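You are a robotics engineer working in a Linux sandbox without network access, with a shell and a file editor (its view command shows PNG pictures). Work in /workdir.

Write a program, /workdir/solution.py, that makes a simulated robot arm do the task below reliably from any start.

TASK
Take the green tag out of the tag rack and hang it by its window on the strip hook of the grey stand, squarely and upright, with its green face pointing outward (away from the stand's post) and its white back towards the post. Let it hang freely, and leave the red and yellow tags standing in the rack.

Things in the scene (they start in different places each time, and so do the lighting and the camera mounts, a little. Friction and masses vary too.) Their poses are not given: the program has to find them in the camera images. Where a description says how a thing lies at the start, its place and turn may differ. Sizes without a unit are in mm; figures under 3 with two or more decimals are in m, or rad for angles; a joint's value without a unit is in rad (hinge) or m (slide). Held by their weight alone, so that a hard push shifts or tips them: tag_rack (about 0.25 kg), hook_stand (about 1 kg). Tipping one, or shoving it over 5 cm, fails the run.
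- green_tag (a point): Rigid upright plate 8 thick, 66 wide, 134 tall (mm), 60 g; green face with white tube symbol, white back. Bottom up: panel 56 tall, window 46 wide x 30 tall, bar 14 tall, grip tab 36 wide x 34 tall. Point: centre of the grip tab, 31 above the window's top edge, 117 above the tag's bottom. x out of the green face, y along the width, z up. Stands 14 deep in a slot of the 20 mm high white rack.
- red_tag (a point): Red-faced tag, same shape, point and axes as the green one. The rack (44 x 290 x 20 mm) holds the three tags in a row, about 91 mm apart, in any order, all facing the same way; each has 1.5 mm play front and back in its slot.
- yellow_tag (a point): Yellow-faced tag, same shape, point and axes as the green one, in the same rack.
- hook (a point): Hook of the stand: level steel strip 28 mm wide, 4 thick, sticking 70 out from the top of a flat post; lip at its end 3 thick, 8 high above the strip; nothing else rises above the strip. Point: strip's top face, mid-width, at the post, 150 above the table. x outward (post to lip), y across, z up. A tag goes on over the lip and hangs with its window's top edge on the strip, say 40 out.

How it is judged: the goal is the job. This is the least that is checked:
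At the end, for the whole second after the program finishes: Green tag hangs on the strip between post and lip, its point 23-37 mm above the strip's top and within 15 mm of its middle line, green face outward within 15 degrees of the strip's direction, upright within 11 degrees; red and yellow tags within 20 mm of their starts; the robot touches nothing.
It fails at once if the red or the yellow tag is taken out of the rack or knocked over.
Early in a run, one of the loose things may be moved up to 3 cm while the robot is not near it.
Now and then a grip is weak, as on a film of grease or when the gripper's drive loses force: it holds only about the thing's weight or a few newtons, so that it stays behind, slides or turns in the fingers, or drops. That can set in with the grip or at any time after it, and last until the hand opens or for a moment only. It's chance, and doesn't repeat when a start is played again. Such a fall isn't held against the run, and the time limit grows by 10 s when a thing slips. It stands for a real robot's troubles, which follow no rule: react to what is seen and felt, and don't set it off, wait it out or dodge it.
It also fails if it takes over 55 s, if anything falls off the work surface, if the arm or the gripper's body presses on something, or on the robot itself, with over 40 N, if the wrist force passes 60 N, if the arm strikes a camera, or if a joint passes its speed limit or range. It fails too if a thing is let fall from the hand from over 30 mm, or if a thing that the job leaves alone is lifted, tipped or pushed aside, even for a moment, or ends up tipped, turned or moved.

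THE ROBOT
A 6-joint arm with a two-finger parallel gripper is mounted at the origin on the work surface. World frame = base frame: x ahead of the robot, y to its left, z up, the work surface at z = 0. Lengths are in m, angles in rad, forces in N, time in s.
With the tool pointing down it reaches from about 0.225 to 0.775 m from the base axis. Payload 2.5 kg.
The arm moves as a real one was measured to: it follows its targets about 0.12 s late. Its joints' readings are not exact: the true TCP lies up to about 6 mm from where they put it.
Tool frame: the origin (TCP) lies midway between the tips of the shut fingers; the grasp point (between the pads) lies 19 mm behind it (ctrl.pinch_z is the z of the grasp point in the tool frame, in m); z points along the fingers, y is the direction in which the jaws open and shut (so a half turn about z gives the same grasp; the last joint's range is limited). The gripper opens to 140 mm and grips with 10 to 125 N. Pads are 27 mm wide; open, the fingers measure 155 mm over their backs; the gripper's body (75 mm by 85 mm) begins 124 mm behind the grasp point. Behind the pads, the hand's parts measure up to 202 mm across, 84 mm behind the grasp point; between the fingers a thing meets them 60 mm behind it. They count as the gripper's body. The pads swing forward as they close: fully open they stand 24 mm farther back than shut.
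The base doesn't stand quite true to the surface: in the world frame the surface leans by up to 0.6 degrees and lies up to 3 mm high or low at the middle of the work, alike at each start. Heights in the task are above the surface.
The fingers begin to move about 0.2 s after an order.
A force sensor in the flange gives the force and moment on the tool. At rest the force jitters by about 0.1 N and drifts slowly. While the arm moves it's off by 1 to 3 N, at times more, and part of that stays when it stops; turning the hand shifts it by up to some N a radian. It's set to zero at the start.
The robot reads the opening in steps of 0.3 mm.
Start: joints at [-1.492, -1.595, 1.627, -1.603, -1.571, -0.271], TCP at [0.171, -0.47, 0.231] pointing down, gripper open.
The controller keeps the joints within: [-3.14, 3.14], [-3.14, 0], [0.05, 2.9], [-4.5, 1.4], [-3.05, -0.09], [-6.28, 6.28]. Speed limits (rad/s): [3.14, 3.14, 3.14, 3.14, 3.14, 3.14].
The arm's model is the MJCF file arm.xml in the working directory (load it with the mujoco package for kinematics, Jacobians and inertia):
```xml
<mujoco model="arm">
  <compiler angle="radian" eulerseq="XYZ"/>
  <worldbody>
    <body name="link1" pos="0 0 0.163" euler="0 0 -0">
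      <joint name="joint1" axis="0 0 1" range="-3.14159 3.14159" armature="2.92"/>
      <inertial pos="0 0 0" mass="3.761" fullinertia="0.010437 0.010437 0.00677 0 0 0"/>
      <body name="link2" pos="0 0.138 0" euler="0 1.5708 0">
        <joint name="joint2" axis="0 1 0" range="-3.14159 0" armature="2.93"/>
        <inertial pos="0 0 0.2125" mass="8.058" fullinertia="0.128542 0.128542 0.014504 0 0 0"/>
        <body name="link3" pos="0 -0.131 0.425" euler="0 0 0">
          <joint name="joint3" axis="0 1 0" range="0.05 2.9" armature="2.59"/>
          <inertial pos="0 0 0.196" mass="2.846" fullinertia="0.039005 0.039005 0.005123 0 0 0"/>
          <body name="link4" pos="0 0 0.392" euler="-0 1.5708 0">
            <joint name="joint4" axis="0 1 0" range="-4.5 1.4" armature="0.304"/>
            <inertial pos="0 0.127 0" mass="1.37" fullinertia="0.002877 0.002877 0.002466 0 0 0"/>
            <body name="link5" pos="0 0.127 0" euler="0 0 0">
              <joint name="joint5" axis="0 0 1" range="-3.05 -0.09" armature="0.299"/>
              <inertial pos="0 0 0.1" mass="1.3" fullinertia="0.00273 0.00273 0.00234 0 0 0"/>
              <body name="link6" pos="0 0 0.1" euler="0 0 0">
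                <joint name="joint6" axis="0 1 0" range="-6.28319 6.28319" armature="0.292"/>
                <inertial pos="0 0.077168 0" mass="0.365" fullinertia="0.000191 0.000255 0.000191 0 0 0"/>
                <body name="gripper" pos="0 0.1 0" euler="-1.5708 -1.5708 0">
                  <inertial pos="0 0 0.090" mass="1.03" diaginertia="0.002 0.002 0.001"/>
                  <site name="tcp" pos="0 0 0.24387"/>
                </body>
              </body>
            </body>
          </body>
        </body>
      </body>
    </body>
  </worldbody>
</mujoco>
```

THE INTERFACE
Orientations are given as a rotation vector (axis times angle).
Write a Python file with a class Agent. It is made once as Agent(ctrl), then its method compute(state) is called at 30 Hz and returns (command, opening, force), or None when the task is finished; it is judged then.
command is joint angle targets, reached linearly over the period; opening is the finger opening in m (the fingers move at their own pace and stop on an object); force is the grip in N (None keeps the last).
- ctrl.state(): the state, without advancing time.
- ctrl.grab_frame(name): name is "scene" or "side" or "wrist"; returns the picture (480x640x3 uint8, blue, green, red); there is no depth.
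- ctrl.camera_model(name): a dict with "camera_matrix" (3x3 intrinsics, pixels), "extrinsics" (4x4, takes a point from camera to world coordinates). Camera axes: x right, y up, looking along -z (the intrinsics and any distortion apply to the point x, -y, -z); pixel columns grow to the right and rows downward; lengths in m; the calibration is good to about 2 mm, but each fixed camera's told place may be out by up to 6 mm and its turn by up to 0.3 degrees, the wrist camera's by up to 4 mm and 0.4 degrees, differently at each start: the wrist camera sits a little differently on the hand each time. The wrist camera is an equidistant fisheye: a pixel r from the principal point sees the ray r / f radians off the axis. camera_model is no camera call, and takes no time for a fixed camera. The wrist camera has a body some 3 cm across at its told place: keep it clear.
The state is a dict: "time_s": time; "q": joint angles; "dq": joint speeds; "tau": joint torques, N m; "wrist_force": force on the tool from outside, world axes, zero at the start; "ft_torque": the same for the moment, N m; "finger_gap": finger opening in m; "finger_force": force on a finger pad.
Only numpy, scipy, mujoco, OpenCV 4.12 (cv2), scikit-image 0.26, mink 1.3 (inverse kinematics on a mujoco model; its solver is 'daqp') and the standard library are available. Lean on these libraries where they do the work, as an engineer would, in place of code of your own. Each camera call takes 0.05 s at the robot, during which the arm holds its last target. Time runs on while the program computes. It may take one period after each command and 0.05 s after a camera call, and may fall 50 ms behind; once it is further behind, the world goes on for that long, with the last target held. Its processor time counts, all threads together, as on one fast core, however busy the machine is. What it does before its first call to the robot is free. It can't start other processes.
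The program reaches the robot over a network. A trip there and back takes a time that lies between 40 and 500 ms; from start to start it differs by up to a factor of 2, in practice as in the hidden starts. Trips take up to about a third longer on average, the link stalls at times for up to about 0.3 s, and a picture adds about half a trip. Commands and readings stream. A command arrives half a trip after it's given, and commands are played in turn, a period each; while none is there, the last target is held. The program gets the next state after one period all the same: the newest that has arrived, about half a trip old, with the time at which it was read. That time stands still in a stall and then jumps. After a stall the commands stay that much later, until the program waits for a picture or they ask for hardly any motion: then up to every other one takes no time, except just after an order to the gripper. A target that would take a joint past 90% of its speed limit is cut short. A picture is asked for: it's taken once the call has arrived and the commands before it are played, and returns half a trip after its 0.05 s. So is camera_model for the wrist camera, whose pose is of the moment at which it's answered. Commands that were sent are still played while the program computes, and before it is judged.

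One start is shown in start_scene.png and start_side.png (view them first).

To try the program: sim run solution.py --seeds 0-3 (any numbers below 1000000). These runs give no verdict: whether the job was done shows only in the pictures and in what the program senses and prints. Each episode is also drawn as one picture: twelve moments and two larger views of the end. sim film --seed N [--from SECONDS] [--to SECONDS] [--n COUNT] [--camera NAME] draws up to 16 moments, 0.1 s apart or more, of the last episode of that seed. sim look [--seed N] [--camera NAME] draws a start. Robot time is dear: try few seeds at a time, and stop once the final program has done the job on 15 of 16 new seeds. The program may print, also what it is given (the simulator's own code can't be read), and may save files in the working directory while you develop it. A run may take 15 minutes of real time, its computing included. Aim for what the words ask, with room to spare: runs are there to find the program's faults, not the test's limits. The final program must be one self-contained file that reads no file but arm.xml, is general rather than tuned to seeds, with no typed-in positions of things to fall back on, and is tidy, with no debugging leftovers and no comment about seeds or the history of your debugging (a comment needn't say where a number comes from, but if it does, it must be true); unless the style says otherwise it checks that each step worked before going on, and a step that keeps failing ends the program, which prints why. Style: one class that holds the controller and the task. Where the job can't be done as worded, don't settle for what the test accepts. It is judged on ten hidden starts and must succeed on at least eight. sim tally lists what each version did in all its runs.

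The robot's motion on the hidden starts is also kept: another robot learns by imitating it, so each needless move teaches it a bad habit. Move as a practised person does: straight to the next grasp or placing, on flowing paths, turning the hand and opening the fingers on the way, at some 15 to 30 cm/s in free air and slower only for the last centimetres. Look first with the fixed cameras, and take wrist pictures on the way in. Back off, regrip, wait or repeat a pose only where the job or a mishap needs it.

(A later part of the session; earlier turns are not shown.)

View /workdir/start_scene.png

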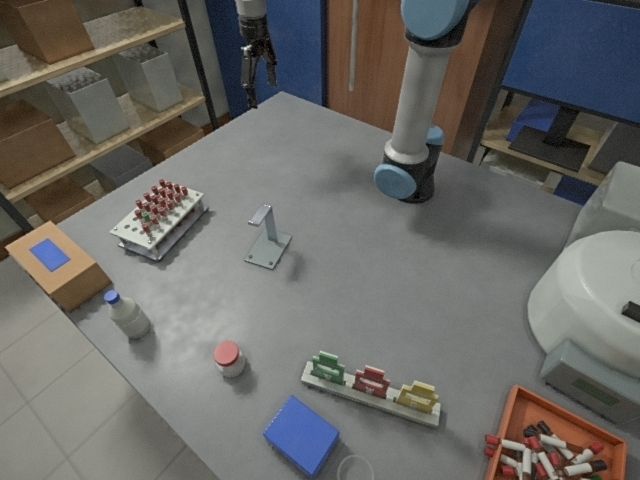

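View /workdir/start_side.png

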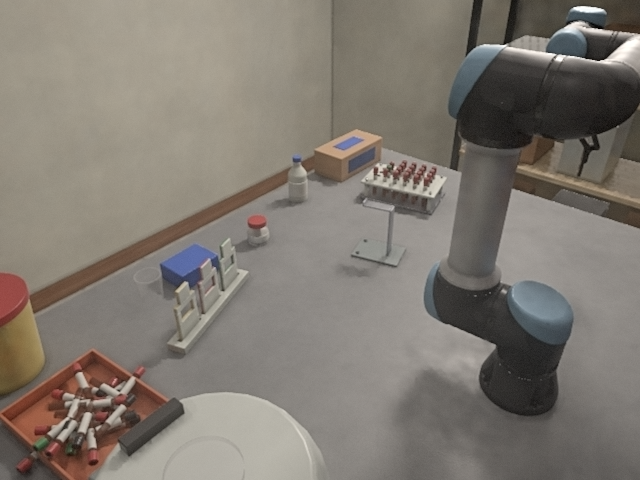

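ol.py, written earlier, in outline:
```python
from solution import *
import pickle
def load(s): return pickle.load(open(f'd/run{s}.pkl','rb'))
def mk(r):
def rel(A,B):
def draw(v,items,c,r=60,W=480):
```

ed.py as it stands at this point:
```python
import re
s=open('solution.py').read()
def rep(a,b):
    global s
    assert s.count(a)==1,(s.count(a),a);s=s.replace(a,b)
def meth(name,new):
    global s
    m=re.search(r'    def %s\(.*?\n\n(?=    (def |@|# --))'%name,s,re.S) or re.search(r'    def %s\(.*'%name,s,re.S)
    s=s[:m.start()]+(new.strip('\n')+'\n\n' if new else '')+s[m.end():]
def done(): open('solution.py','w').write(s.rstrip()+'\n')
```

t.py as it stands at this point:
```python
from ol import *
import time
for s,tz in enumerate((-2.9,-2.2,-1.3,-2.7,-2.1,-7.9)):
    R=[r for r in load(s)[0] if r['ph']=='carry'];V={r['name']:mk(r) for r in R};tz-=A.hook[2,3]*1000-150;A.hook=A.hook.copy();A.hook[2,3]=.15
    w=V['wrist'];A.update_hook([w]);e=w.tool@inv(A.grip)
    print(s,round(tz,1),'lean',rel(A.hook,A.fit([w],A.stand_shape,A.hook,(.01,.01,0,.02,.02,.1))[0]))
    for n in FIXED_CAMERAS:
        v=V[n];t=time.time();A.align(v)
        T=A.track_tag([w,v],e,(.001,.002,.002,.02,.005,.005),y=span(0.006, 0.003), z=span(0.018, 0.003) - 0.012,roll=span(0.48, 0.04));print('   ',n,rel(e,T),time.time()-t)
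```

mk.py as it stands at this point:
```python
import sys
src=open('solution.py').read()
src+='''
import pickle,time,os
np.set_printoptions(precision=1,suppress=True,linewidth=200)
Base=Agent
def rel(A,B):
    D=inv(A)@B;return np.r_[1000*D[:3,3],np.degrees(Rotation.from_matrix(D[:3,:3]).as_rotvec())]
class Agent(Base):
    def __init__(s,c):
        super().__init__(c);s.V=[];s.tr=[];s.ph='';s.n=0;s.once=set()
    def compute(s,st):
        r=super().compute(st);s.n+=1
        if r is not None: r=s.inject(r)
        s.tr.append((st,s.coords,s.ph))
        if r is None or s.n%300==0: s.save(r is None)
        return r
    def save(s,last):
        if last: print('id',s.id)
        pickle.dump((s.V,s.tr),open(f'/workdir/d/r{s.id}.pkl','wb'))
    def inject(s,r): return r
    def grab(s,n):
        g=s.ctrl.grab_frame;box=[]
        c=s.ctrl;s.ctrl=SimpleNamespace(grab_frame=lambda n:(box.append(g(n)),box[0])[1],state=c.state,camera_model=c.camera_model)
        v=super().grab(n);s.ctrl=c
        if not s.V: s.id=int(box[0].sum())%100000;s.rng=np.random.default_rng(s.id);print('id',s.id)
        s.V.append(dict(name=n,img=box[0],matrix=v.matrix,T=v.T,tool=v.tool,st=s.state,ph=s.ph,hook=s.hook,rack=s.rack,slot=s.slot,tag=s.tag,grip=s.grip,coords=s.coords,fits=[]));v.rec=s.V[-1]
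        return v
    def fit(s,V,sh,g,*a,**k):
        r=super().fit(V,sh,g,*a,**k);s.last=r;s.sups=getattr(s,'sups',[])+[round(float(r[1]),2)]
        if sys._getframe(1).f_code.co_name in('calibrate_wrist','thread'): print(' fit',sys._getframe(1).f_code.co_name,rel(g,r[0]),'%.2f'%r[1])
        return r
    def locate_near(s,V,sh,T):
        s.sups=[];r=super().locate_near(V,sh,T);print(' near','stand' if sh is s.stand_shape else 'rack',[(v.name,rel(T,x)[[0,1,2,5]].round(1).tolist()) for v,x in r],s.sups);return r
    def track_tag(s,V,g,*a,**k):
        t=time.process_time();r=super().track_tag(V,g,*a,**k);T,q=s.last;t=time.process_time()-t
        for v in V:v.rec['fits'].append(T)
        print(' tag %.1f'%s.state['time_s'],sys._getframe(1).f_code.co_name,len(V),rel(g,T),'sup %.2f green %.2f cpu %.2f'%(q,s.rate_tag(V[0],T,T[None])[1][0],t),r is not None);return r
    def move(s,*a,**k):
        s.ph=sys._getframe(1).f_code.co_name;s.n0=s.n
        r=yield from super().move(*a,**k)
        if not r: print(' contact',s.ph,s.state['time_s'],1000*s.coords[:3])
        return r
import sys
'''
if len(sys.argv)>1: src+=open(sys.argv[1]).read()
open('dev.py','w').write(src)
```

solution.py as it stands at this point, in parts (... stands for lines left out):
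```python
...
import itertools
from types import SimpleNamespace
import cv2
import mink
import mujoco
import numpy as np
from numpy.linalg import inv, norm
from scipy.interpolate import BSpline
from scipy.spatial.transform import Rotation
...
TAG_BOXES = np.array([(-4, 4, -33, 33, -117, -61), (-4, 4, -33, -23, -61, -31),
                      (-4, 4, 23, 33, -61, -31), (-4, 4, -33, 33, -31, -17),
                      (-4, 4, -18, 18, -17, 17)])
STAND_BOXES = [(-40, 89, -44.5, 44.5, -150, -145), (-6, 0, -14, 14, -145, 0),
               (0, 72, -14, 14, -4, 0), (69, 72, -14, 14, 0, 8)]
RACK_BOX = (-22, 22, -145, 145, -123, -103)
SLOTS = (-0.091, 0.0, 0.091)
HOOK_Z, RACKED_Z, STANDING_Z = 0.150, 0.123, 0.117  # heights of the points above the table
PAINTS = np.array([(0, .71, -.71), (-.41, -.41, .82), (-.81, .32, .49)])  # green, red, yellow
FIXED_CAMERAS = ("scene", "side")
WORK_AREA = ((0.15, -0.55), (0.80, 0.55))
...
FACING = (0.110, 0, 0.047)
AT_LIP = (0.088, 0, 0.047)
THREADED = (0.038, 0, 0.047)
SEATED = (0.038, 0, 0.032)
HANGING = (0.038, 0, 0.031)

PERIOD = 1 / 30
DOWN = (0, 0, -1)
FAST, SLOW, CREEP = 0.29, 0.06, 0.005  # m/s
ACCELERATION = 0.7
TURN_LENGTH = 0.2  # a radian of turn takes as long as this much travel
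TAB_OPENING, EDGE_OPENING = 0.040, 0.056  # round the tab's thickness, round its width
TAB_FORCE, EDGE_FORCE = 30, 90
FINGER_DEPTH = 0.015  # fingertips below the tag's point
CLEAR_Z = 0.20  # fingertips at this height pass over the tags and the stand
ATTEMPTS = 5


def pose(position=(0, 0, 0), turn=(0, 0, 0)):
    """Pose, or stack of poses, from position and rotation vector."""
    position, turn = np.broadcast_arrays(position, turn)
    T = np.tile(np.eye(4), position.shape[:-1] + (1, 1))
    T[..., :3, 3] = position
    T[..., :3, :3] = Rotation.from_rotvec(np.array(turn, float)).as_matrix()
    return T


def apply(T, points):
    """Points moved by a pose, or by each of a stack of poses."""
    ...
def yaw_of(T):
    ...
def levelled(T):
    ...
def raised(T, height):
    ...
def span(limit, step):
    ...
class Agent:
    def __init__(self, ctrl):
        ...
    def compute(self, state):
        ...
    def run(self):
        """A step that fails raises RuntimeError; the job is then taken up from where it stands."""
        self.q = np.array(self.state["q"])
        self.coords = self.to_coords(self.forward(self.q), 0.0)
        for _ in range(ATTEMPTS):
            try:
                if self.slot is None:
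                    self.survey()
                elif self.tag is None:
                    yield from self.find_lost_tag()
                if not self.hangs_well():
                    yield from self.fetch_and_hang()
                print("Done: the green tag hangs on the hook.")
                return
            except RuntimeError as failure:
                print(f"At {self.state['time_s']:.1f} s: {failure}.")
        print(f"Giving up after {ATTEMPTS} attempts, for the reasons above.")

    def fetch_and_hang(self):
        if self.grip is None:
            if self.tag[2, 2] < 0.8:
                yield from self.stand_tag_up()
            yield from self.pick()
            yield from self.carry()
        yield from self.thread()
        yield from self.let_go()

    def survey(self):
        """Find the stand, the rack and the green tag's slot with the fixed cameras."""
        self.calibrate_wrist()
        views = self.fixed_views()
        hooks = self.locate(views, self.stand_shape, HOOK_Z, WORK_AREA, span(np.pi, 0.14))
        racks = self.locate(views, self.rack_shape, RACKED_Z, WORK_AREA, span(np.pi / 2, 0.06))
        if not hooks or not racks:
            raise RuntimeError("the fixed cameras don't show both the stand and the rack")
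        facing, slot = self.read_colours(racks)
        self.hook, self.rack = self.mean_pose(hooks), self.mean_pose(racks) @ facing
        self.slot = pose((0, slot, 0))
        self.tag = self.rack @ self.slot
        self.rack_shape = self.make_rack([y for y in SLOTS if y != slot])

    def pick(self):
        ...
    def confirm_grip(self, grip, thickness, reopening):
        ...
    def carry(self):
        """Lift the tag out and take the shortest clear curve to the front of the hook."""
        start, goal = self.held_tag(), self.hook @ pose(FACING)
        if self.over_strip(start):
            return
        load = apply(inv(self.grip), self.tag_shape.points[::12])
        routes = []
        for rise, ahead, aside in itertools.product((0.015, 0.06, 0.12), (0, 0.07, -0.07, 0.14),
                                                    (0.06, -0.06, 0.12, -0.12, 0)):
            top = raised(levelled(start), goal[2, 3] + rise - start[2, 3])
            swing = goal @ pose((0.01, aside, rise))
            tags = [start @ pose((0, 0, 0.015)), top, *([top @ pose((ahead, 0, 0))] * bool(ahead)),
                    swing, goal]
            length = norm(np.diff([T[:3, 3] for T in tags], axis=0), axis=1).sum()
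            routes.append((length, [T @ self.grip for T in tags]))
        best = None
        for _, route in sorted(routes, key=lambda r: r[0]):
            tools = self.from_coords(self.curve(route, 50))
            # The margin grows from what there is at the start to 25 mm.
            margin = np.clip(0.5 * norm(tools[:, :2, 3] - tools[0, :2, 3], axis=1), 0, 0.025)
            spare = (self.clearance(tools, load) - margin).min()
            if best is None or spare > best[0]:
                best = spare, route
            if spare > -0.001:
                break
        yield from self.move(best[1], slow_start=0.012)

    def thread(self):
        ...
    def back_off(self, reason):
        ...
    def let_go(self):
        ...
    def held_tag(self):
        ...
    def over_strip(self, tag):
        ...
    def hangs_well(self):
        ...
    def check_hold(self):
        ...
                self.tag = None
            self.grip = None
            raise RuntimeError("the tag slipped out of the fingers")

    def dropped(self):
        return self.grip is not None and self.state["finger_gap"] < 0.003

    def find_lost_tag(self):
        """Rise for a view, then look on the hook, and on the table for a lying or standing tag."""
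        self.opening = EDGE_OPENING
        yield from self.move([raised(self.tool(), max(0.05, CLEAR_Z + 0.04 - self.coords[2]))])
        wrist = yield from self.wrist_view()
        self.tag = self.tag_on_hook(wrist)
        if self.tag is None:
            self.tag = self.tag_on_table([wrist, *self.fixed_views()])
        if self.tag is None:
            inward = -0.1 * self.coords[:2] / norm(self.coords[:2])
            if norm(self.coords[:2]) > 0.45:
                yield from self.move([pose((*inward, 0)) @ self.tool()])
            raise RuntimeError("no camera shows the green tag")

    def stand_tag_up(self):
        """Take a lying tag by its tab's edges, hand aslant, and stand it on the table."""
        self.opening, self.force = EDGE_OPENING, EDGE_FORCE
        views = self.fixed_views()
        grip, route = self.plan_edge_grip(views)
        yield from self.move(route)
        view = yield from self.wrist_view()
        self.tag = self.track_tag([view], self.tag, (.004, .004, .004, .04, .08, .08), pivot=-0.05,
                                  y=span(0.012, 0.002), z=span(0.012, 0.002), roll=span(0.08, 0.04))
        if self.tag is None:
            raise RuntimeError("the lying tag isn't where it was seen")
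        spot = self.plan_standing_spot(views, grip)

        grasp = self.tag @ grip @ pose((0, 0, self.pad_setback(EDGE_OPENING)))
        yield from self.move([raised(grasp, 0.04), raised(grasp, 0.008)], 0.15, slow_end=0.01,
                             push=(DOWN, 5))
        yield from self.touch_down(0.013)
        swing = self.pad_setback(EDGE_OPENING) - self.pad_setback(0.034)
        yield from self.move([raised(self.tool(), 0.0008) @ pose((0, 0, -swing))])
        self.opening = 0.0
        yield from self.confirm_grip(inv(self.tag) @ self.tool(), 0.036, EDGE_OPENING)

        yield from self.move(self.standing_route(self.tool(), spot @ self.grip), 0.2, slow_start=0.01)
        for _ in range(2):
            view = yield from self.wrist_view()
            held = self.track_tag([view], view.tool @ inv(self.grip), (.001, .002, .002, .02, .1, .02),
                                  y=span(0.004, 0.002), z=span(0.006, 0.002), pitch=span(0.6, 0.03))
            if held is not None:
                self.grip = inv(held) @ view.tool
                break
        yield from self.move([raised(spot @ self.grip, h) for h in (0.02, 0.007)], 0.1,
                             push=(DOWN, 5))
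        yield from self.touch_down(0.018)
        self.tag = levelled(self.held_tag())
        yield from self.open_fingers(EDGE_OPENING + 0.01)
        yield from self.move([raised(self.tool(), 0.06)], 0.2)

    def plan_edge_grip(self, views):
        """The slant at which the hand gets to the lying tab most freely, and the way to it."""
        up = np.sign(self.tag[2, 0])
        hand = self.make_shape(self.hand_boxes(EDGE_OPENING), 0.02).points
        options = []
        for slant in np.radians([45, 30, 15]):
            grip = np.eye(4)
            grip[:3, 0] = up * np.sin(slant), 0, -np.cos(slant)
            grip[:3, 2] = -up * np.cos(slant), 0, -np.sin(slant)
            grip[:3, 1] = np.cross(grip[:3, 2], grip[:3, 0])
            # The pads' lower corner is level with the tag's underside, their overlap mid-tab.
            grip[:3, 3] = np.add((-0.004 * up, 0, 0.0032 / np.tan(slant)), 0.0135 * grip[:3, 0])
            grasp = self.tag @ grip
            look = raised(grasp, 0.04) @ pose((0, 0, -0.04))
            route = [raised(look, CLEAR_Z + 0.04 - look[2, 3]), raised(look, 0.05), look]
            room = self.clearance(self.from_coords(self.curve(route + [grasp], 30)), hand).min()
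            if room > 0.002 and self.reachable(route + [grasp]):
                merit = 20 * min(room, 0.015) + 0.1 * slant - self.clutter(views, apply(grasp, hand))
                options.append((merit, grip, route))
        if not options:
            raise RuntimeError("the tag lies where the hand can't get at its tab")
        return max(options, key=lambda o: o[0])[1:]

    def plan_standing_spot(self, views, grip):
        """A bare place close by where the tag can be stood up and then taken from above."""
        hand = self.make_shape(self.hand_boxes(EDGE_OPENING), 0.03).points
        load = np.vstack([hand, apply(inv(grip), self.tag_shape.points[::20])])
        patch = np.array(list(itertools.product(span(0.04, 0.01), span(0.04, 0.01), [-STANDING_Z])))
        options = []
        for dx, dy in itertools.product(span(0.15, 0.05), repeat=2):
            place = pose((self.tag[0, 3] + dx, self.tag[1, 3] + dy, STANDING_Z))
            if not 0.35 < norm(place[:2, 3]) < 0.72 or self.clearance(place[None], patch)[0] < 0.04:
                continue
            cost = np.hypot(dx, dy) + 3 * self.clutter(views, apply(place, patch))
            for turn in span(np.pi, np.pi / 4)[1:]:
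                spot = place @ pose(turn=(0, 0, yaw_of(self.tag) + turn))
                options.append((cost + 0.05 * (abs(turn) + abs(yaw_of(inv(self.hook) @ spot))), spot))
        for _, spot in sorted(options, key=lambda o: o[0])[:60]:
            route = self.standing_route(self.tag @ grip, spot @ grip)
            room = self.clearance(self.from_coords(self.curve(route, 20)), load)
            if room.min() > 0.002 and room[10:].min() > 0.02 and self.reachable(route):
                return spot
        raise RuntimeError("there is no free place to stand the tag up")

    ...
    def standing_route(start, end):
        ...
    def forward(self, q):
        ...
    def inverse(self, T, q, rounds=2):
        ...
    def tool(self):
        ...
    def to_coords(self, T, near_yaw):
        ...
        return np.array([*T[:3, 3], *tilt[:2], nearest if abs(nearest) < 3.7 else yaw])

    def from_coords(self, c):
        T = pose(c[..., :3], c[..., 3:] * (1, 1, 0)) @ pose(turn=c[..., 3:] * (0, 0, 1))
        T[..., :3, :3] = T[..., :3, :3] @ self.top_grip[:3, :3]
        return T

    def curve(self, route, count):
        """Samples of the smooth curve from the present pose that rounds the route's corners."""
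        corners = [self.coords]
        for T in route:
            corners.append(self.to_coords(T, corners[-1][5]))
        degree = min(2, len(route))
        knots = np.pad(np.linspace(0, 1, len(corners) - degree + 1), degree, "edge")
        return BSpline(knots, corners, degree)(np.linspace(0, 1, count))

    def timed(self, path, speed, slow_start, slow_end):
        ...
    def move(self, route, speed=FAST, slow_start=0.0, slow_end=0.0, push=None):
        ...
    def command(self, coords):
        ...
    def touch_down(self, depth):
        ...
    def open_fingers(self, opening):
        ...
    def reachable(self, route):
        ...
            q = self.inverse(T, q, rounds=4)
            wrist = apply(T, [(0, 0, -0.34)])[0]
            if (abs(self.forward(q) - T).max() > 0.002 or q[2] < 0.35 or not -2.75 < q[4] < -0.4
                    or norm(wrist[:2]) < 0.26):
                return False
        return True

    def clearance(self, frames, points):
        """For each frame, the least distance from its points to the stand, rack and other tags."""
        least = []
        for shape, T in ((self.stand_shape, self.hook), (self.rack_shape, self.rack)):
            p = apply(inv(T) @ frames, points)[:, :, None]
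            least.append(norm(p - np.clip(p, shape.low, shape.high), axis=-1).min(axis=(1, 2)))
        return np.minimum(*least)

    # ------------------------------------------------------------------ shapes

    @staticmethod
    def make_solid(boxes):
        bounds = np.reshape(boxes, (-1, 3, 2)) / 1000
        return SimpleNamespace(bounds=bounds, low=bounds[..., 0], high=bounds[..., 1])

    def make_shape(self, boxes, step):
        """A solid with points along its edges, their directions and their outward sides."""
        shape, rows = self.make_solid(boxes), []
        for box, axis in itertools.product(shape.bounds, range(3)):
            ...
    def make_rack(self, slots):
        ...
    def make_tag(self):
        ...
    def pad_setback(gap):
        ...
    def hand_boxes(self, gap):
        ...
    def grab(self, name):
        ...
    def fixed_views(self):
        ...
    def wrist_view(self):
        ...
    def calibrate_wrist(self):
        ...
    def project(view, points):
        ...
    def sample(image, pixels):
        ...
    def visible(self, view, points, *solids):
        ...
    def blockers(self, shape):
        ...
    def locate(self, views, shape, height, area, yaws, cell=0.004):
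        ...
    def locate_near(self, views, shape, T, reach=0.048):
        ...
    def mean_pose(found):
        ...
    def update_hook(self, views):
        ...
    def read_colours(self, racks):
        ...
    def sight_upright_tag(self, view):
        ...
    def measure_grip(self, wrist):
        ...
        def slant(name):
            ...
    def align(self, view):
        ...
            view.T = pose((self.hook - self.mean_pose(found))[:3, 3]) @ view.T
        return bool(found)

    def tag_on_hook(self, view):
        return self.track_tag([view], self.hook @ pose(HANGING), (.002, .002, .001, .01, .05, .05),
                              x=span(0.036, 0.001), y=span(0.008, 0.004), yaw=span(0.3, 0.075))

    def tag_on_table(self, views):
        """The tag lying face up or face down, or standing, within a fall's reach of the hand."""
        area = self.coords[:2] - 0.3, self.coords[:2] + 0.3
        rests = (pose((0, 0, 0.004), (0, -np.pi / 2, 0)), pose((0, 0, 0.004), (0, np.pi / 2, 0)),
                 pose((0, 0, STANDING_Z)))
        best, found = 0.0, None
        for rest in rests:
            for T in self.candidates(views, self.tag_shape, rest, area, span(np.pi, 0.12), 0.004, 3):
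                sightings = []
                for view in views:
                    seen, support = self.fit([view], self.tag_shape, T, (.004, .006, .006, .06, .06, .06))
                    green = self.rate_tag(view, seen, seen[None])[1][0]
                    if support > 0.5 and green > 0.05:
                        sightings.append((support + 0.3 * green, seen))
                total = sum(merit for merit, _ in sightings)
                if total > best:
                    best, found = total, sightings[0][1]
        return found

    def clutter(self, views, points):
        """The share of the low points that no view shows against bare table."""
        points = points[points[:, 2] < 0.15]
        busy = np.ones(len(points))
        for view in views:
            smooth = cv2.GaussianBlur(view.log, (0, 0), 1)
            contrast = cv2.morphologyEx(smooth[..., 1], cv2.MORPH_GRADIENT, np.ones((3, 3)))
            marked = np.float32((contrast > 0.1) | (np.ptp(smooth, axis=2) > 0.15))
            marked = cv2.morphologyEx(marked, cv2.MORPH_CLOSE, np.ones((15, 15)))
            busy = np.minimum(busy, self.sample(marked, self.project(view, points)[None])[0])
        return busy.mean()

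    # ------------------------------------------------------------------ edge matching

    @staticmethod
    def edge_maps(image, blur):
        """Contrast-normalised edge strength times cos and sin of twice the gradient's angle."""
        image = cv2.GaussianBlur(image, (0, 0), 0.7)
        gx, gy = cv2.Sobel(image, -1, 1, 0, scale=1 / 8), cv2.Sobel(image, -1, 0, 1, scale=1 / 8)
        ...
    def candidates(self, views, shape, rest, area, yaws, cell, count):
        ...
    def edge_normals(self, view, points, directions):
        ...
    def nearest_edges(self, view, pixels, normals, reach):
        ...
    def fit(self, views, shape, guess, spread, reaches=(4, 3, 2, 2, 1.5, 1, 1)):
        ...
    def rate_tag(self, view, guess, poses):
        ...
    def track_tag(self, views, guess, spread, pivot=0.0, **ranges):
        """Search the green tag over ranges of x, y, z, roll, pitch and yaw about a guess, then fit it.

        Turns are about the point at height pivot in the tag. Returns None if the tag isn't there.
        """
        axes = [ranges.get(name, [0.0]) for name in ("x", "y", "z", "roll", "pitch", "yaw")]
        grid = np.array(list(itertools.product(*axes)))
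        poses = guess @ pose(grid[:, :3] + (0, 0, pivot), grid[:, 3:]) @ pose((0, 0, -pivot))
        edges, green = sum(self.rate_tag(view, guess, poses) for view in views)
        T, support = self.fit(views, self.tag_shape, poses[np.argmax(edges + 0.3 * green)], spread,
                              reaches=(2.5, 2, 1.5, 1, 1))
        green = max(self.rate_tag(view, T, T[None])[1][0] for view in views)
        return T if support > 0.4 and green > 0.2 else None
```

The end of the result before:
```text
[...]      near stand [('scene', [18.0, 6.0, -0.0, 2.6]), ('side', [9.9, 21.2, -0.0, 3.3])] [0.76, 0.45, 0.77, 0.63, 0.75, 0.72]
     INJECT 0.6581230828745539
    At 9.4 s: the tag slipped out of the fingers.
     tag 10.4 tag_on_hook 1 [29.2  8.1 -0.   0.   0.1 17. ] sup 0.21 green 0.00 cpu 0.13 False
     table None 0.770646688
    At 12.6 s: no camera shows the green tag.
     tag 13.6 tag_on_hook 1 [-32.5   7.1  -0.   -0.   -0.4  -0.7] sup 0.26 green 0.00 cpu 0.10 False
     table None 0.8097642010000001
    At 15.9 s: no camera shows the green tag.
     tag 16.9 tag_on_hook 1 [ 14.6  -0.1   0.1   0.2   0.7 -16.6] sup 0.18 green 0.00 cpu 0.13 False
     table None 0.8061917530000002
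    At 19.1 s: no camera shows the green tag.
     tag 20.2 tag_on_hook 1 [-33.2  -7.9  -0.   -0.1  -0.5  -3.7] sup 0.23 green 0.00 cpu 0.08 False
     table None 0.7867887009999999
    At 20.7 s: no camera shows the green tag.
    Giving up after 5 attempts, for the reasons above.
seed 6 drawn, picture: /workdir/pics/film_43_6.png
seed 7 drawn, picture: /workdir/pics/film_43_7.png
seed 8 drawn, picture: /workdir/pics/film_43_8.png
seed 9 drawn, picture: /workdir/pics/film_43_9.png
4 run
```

```bash
cd /workdir; sed -i 's/def locate_near(s,V,sh,T):/def locate_near(s,V,sh,T,*a):/; s/super().locate_near(V,sh,T)/super().locate_near(V,sh,T,*a)/' mk.py; cat > dv.py <<'E'
from ol import *
import sys;ims=[]
for s in sys.argv[1:]:
    R=[r for r in load(s)[0] if r['ph']=='find_lost_tag'][:3]
    for r in R:
        v=mk(r);ims.append(draw(v,[(A.tag_shape,R[1]['fits'][-1])] if len(R)>1 and R[1]['fits'] else [],(*r['coords'][:2],0),240 if r['name']=='wrist' else 120,480))
sheet(ims,3)
E
python dv.py 6 7 8 9; for s in 6 7 8 9; do cp d/run$s.pkl d/runD$s.pkl; done
```

View /workdir/m.png

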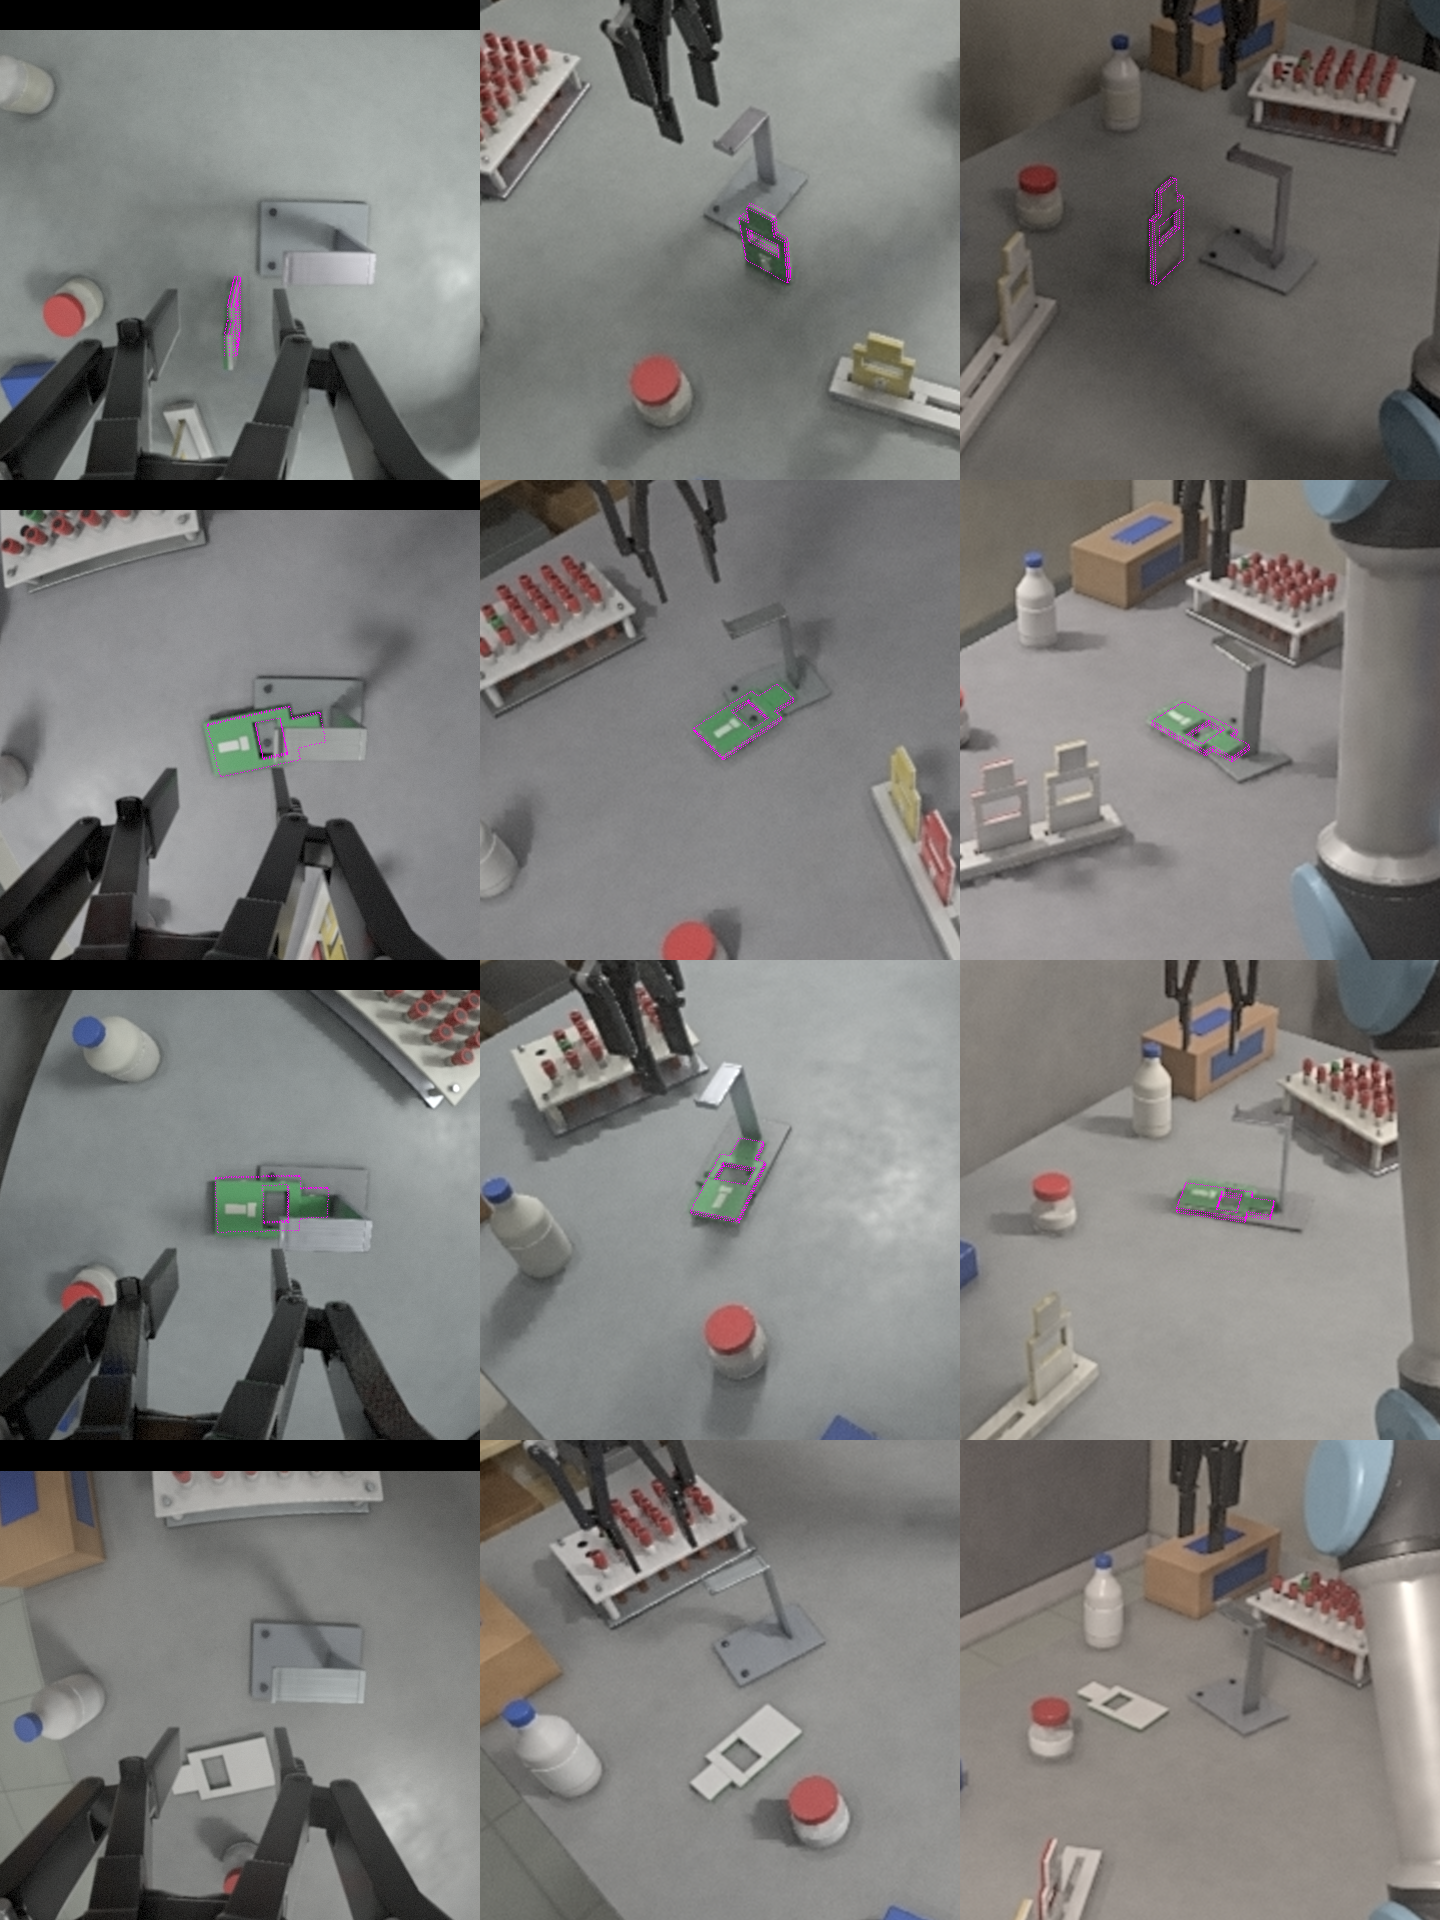

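```bash
cd /workdir; python - <<'E'
from ed import *
rep('''            if self.tag[2, 2] < 0.8:
                yield from self.stand_tag_up()
''','''            while self.tag[2, 2] < 0.9:
                yield from self.reset_lying_tag()
''')
meth('stand_tag_up','''
    def reset_lying_tag(self):
        """Stand a lying tag up by its tab's edges, hand aslant.

        If the tab can't be got at, take the tag by its panel and lay it down where it can.
        """
        views = self.fixed_views()
        grip, width, spot = self.plan_edge_grip(views)
        opening = width + EDGE_ROOM
        self.opening, self.force = opening, EDGE_FORCE
        yield from self.move(self.edge_approach(self.tag @ grip))
        self.tag = self.track_tag([(yield from self.wrist_view())], self.tag,
                                  (.002, .004, .004, .04, .04, .04), pivot=-0.05,
                                  y=span(0.012, 0.002), z=span(0.012, 0.002), roll=span(0.08, 0.04))
        if self.tag is None:
            raise RuntimeError("the lying tag isn't where it was seen")

        # Feel for the surface, and leave room for the pads to swing forward as they close.
        grasp = self.tag @ grip @ pose((0, 0, self.pad_setback(opening)))
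        if (yield from self.move([raised(grasp, 0.04), raised(grasp, 0.005)], 0.15, slow_end=0.01,
                                 push=(DOWN, 5))):
            yield from self.touch_down(0.011)
        swing = self.pad_setback(opening) - self.pad_setback(width - 0.002)
        yield from self.move([raised(self.tool(), 0.0008) @ pose((0, 0, -swing))])
        self.opening = 0.0
        yield from self.confirm_grip(inv(self.tag) @ self.tool(), width, opening)

        yield from self.move(self.hop(self.tool(), spot @ self.grip), 0.22, slow_start=0.01)
        view = yield from self.wrist_view()
        held = self.track_tag([view], self.held_tag(), (.002, .002, .002, .02, .1, .02),
                              y=span(0.004, 0.002), z=span(0.006, 0.002), pitch=span(0.6, 0.03))
        if held is not None:
            self.grip = inv(held) @ view.tool
        if (yield from self.move([raised(spot @ self.grip, h) for h in (0.02, 0.006)], 0.1,
                                 push=(DOWN, 5))):
            yield from self.touch_down(0.016)
        self.tag = self.held_tag()
        yield from self.open_fingers(opening)
        yield from self.move([raised(self.tool(), 0.06)], 0.2)
''')
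meth('plan_edge_grip','''
    def plan_edge_grip(self, views):
        """The freest grip across the lying tag's edges, the width gripped, and where to put the tag."""
        for width, choices in ((TAB_WIDTH, TAB_GRIPS), (PANEL_WIDTH, PANEL_GRIPS)):
            hand = self.make_shape(self.hand_boxes(width + EDGE_ROOM), 0.02).points
            options = []
            for rank, (slant, along) in enumerate(choices):
                grip = self.edge_grip(slant, along)
                route = [*self.edge_approach(self.tag @ grip), self.tag @ grip]
                room = self.clearance(self.from_coords(self.curve(route, 24)), hand).min()
                if room > 0.003 and self.reachable(route):
                    crowding = self.clutter(views, apply(route[-1], hand))
                    options.append((0.05 * rank + crowding - 20 * min(room, 0.015), grip))
            for _, grip in sorted(options, key=lambda o: o[0]):
                spot = self.plan_spot(views, grip, hand[::2], upright=width == TAB_WIDTH)
                if spot is not None:
                    return grip, width, spot
        raise RuntimeError("the tag lies where the hand can't get at it")

    def edge_grip(self, slant, along):
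        """The tool in the lying tag's frame, with the pads' lowest corner level with its underside."""
        up = np.sign(self.tag[2, 0])
        grip = np.eye(4)
        grip[:3, 0] = up * np.sin(slant), 0, -np.cos(slant)
        grip[:3, 2] = -up * np.cos(slant), 0, -np.sin(slant)
        grip[:3, 1] = np.cross(grip[:3, 2], grip[:3, 0])
        grip[:3, 3] = (-0.004 * up, 0, along) + 0.0135 * np.sign(slant) * grip[:3, 0]
        return grip

    @staticmethod
    def edge_approach(grasp):
        look = raised(grasp, 0.04) @ pose((0, 0, -0.04))
        return [raised(look, CLEAR_Z + 0.04 - look[2, 3]), raised(look, 0.05), look]
''')
meth('plan_standing_spot','''
    def plan_spot(self, views, grip, hand, upright):
        """A pose on bare table close by, standing or lying, from which the tag can be taken again."""
        if upright:
            rest = pose((0, 0, STANDING_Z))
        else:
            rest = pose((0, 0, 0.004), (0, -np.sign(self.tag[2, 0]) * np.pi / 2, 0)) @ pose((0, 0, 0.05))
        load = np.vstack([hand, apply(inv(grip), self.tag_shape.points[::20])])
        patch = np.array(list(itertools.product(span(0.06, 0.01), span(0.06, 0.01), [0.01])))
        options = []
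        for dx, dy in itertools.product(span(0.2, 0.05), repeat=2):
            place = pose((self.tag[0, 3] + dx, self.tag[1, 3] + dy, 0))
            if not 0.35 < norm(place[:2, 3]) < 0.7 or self.clearance(place[None], patch)[0] < 0.05:
                continue
            cost = np.hypot(dx, dy) + 3 * self.clutter(views, apply(place, patch))
            for turn in span(np.pi, np.pi / 4)[1:]:
                spot = place @ pose(turn=(0, 0, yaw_of(self.tag) + turn)) @ rest
                options.append((cost + 0.05 * (abs(turn) + abs(yaw_of(inv(self.hook) @ spot))), spot))
        for _, spot in sorted(options, key=lambda o: o[0])[:40]:
            route = self.hop(self.tag @ grip, spot @ grip)
            if not upright:
                route.append(spot @ self.edge_grip(*TAB_GRIPS[0]))
            tools = self.from_coords(self.curve(route, 20, self.tag @ grip))
            if self.spare_room(tools, load) > -0.001 and self.reachable([self.tag @ grip, *route]):
                return spot
        return None
''')
meth('standing_route','''
    def hop(start, end):
        """The way from a grasp on the table to just above another place on it."""
        height = max(start[2, 3], end[2, 3]) + 0.05
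        middle = pose((start - end)[:3, 3] * 0.2) @ end
        return [raised(start, 0.02), raised(start, 0.06), raised(middle, height - middle[2, 3]),
                raised(end, 0.03)]
''')
rep('''    def curve(self, route, count):
        """Samples of the smooth curve from the present pose that rounds the route's corners."""
        corners = [self.coords]
''','''    def curve(self, route, count, start=None):
        """Samples of the smooth curve that rounds the route's corners, by default from here."""
        corners = [self.coords if start is None else self.to_coords(start, self.coords[5])]
''')
rep('''            tools = self.from_coords(self.curve(route, 50))
            # The margin grows from what there is at the start to 25 mm.
            margin = np.clip(0.5 * norm(tools[:, :2, 3] - tools[0, :2, 3], axis=1), 0, 0.025)
            spare = (self.clearance(tools, load) - margin).min()
''','''            spare = self.spare_room(self.from_coords(self.curve(route, 50)), load)
''')
meth('clearance','''
    def clearance(self, frames, points):
        """For each frame, the least distance from its points to post, hook, rack and other tags."""
        least = []
        for shape, T in ((self.make_solid(STAND_BOXES[1:]), self.hook), (self.rack_shape, self.rack)):
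            p = apply(inv(T) @ frames, points)[:, :, None]
            least.append(norm(p - np.clip(p, shape.low, shape.high), axis=-1).min(axis=(1, 2)))
        return np.minimum(*least)

    def spare_room(self, tools, load):
        """The least clearance along a path beyond a margin that grows to 25 mm on leaving its start."""
        margin = np.minimum(0.5 * norm(tools[:, :2, 3] - tools[0, :2, 3], axis=1), 0.025)
        return (self.clearance(tools, load) - margin).min()
''')
rep('''TAB_OPENING, EDGE_OPENING = 0.040, 0.056  # round the tab's thickness, round its width
TAB_FORCE, EDGE_FORCE = 30, 90
''','''TAB_OPENING, TAB_FORCE = 0.040, 30
''')
rep('''ATTEMPTS = 5
''','''ATTEMPTS = 5

# Grips across the edges of a fallen tag: the hand's slant towards the tab end, and the
# place along the tag.
TAB_WIDTH, TAB_GRIPS = 0.036, ((0.75, 0.003), (0.5, 0.006), (0.25, 0.012))
PANEL_WIDTH, PANEL_GRIPS = 0.066, ((0, -0.065), (-0.3, -0.095), (0.3, -0.035), (-0.6, -0.105))
EDGE_ROOM, EDGE_FORCE = 0.022, 80
''')
rep('''        self.opening = EDGE_OPENING
        yield from self.move([raised(self.tool(), max(0.05,''','''        self.opening = TAB_OPENING
        yield from self.move([raised(self.tool(), max(0.02,''')
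rep('''            self.tag = self.tag_on_table([wrist, *self.fixed_views()])
''','''            views = self.fixed_views()
            self.update_hook([wrist])
            for view in views:
                self.align(view)
            self.tag = self.tag_on_table([wrist, *views])
''')
meth('tag_on_table','''
    def tag_on_table(self, views):
        """The tag standing or lying on either face, or failing that propped up, near the hand."""
        area = self.coords[:2] - 0.3, self.coords[:2] + 0.3
        for tilts in ((0, 90, -90), (75, -75, 55, -55)):
            sightings = []
            for tilt in np.radians(tilts):
                rest = pose((0, 0, STANDING_Z * np.cos(tilt) + 0.004 * abs(np.sin(tilt))), (0, tilt, 0))
                for T in self.candidates(views, self.tag_shape, rest, area, span(np.pi, 0.12), 0.004, 3):
                    T, support = self.fit(views, self.tag_shape, T, (.006, .006, .006, .1, .1, .1),
                                          reaches=(6, 5, 4, 3, 2, 1.5, 1, 1))
                    sightings.append((self.tag_evidence(views, T, support), T))
            evidence, T = max(sightings, key=lambda s: s[0])
            if evidence > 0.55:
                return T
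        return None
''')
rep('''        green = max(self.rate_tag(view, T, T[None])[1][0] for view in views)
        return T if support > 0.4 and green > 0.2 else None
''','''        return T if self.tag_evidence(views, T, support) else None

    def tag_evidence(self, views, T, support):
        """How surely a fit is the green tag; zero if it isn't. Face down, it shows hardly any green."""
        green = max((self.rate_tag(view, T, T[None])[1][0] for view in views), key=abs)
        least_support, least_green = (0.55, -0.1) if T[2, 0] < -0.7 or self.grip is not None else (0.4, 0.2)
        return support + 0.3 * green if support > least_support and green > least_green else 0.0
''')
rep("(0.55, -0.1) if T[2, 0] < -0.7 or self.grip is not None else (0.4, 0.2)","(0.5, -0.1) if from_behind else (0.4, 0.2)")
rep("        least_support, least","        eyes = apply(inv(T), [view.T[:3, 3] for view in views])\n        from_behind = (eyes[:, 0] < -0.3 * norm(eyes, axis=1)).all()\n        least_support, least")
rep("Face down, it shows","From behind, it shows")
meth('clutter','''
    def clutter(self, views, points):
        """The share of the low points that no view shows against bare table."""
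        points = points[points[:, 2] < 0.15]
        busy = np.ones(len(points))
        for view in views:
            if not hasattr(view, "busy"):
                smooth = cv2.GaussianBlur(view.log, (0, 0), 1)
                contrast = cv2.morphologyEx(smooth[..., 1], cv2.MORPH_GRADIENT, np.ones((3, 3)))
                marked = np.float32((contrast > 0.1) | (np.ptp(smooth, axis=2) > 0.15))
                view.busy = cv2.morphologyEx(marked, cv2.MORPH_CLOSE, np.ones((15, 15)))
            busy = np.minimum(busy, self.sample(view.busy, self.project(view, points)[None])[0])
        return busy.mean()
''')
rep("0.06, 0.005  #","0.06, 0.006  #")
done()
E
cat > t.py <<'E'
from ol import *
import time,sys
ev=A.tag_evidence
def e2(V,T,s):
    r=ev(V,T,s);print('(%.2f %.2f)'%(s,r),end='');return r
A.tag_evidence=e2
for s in sys.argv[1:]:
    V=[mk(r) for r in [r for r in load(s)[0] if r['ph']=='find_lost_tag'][:3]];A.q=A.state['q']
    t=time.time();A.update_hook(V[:1]);print(s,[A.align(v) for v in V[1:]]);A.tag=A.tag_on_table(V)
    if A.tag is None: print('none');continue
    print('\n',1000*A.tag[:3,3],A.tag[2,:3],time.time()-t)
    if A.tag[2,2]<.9:
        t=time.time();g,w,sp=A.plan_edge_grip(V[1:]);print(g[:3,2:].T.ravel(),w,sp[:3,3],yaw_of(sp),time.time()-t)
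cv2.imwrite('m.png',np.hstack([v.img//2+(v.busy[...,None]*100).astype('u1') for v in V[1:]]))
E
python t.py D6 D7 D8 D9
```

View /workdir/m.png

```text
D6 [True, True]
(0.68 0.87)(0.68 0.00)(0.65 0.00)(0.53 0.55)(0.49 0.00)(0.34 0.00)(0.53 0.00)(0.34 0.00)(0.48 0.00)
 [549.88 -43.37 117.13] [ 0.01 -0.    1.  ] 0.9557332992553711
D7 [True, True]
(0.86 0.00)(0.86 0.00)(0.47 0.00)(0.72 0.00)(0.56 0.56)(0.57 0.57)(0.71 0.85)(0.57 0.00)(0.55 0.00)
 [ 457.4  -219.34   11.04] [ 1.   -0.01  0.03] 0.8999500274658203
[-0.96  0.    0.3  -0.    0.   -0.08] 0.066 [ 0.56 -0.11  0.  ] -0.1335898256942921 0.1601877212524414
D8 [True, True]
(0.27 0.00)(0.27 0.00)(0.25 0.00)(0.64 0.00)(0.52 0.59)(0.56 0.56)(0.66 0.87)(0.52 0.00)(0.59 0.77)
 [ 543.64 -265.74    6.54] [ 1.   -0.08 -0.02] 0.8818328380584717
[-0.96  0.    0.3  -0.    0.   -0.08] 0.066 [ 0.55 -0.09  0.  ] 0.42824723238864615 0.35149669647216797
D9 [True, True]
(0.63 0.00)(0.63 0.00)(0.46 0.00)(0.79 0.80)(0.47 0.00)(0.46 0.00)(0.79 0.00)(0.78 0.00)(0.46 0.00)
 [ 785.29 -171.99    3.49] [-1.    0.02  0.  ] 0.8964066505432129
[ 1.    0.   -0.    0.    0.   -0.07] 0.066 [ 0.64 -0.12  0.  ] 0.03665497121823467 0.18089795112609863
```

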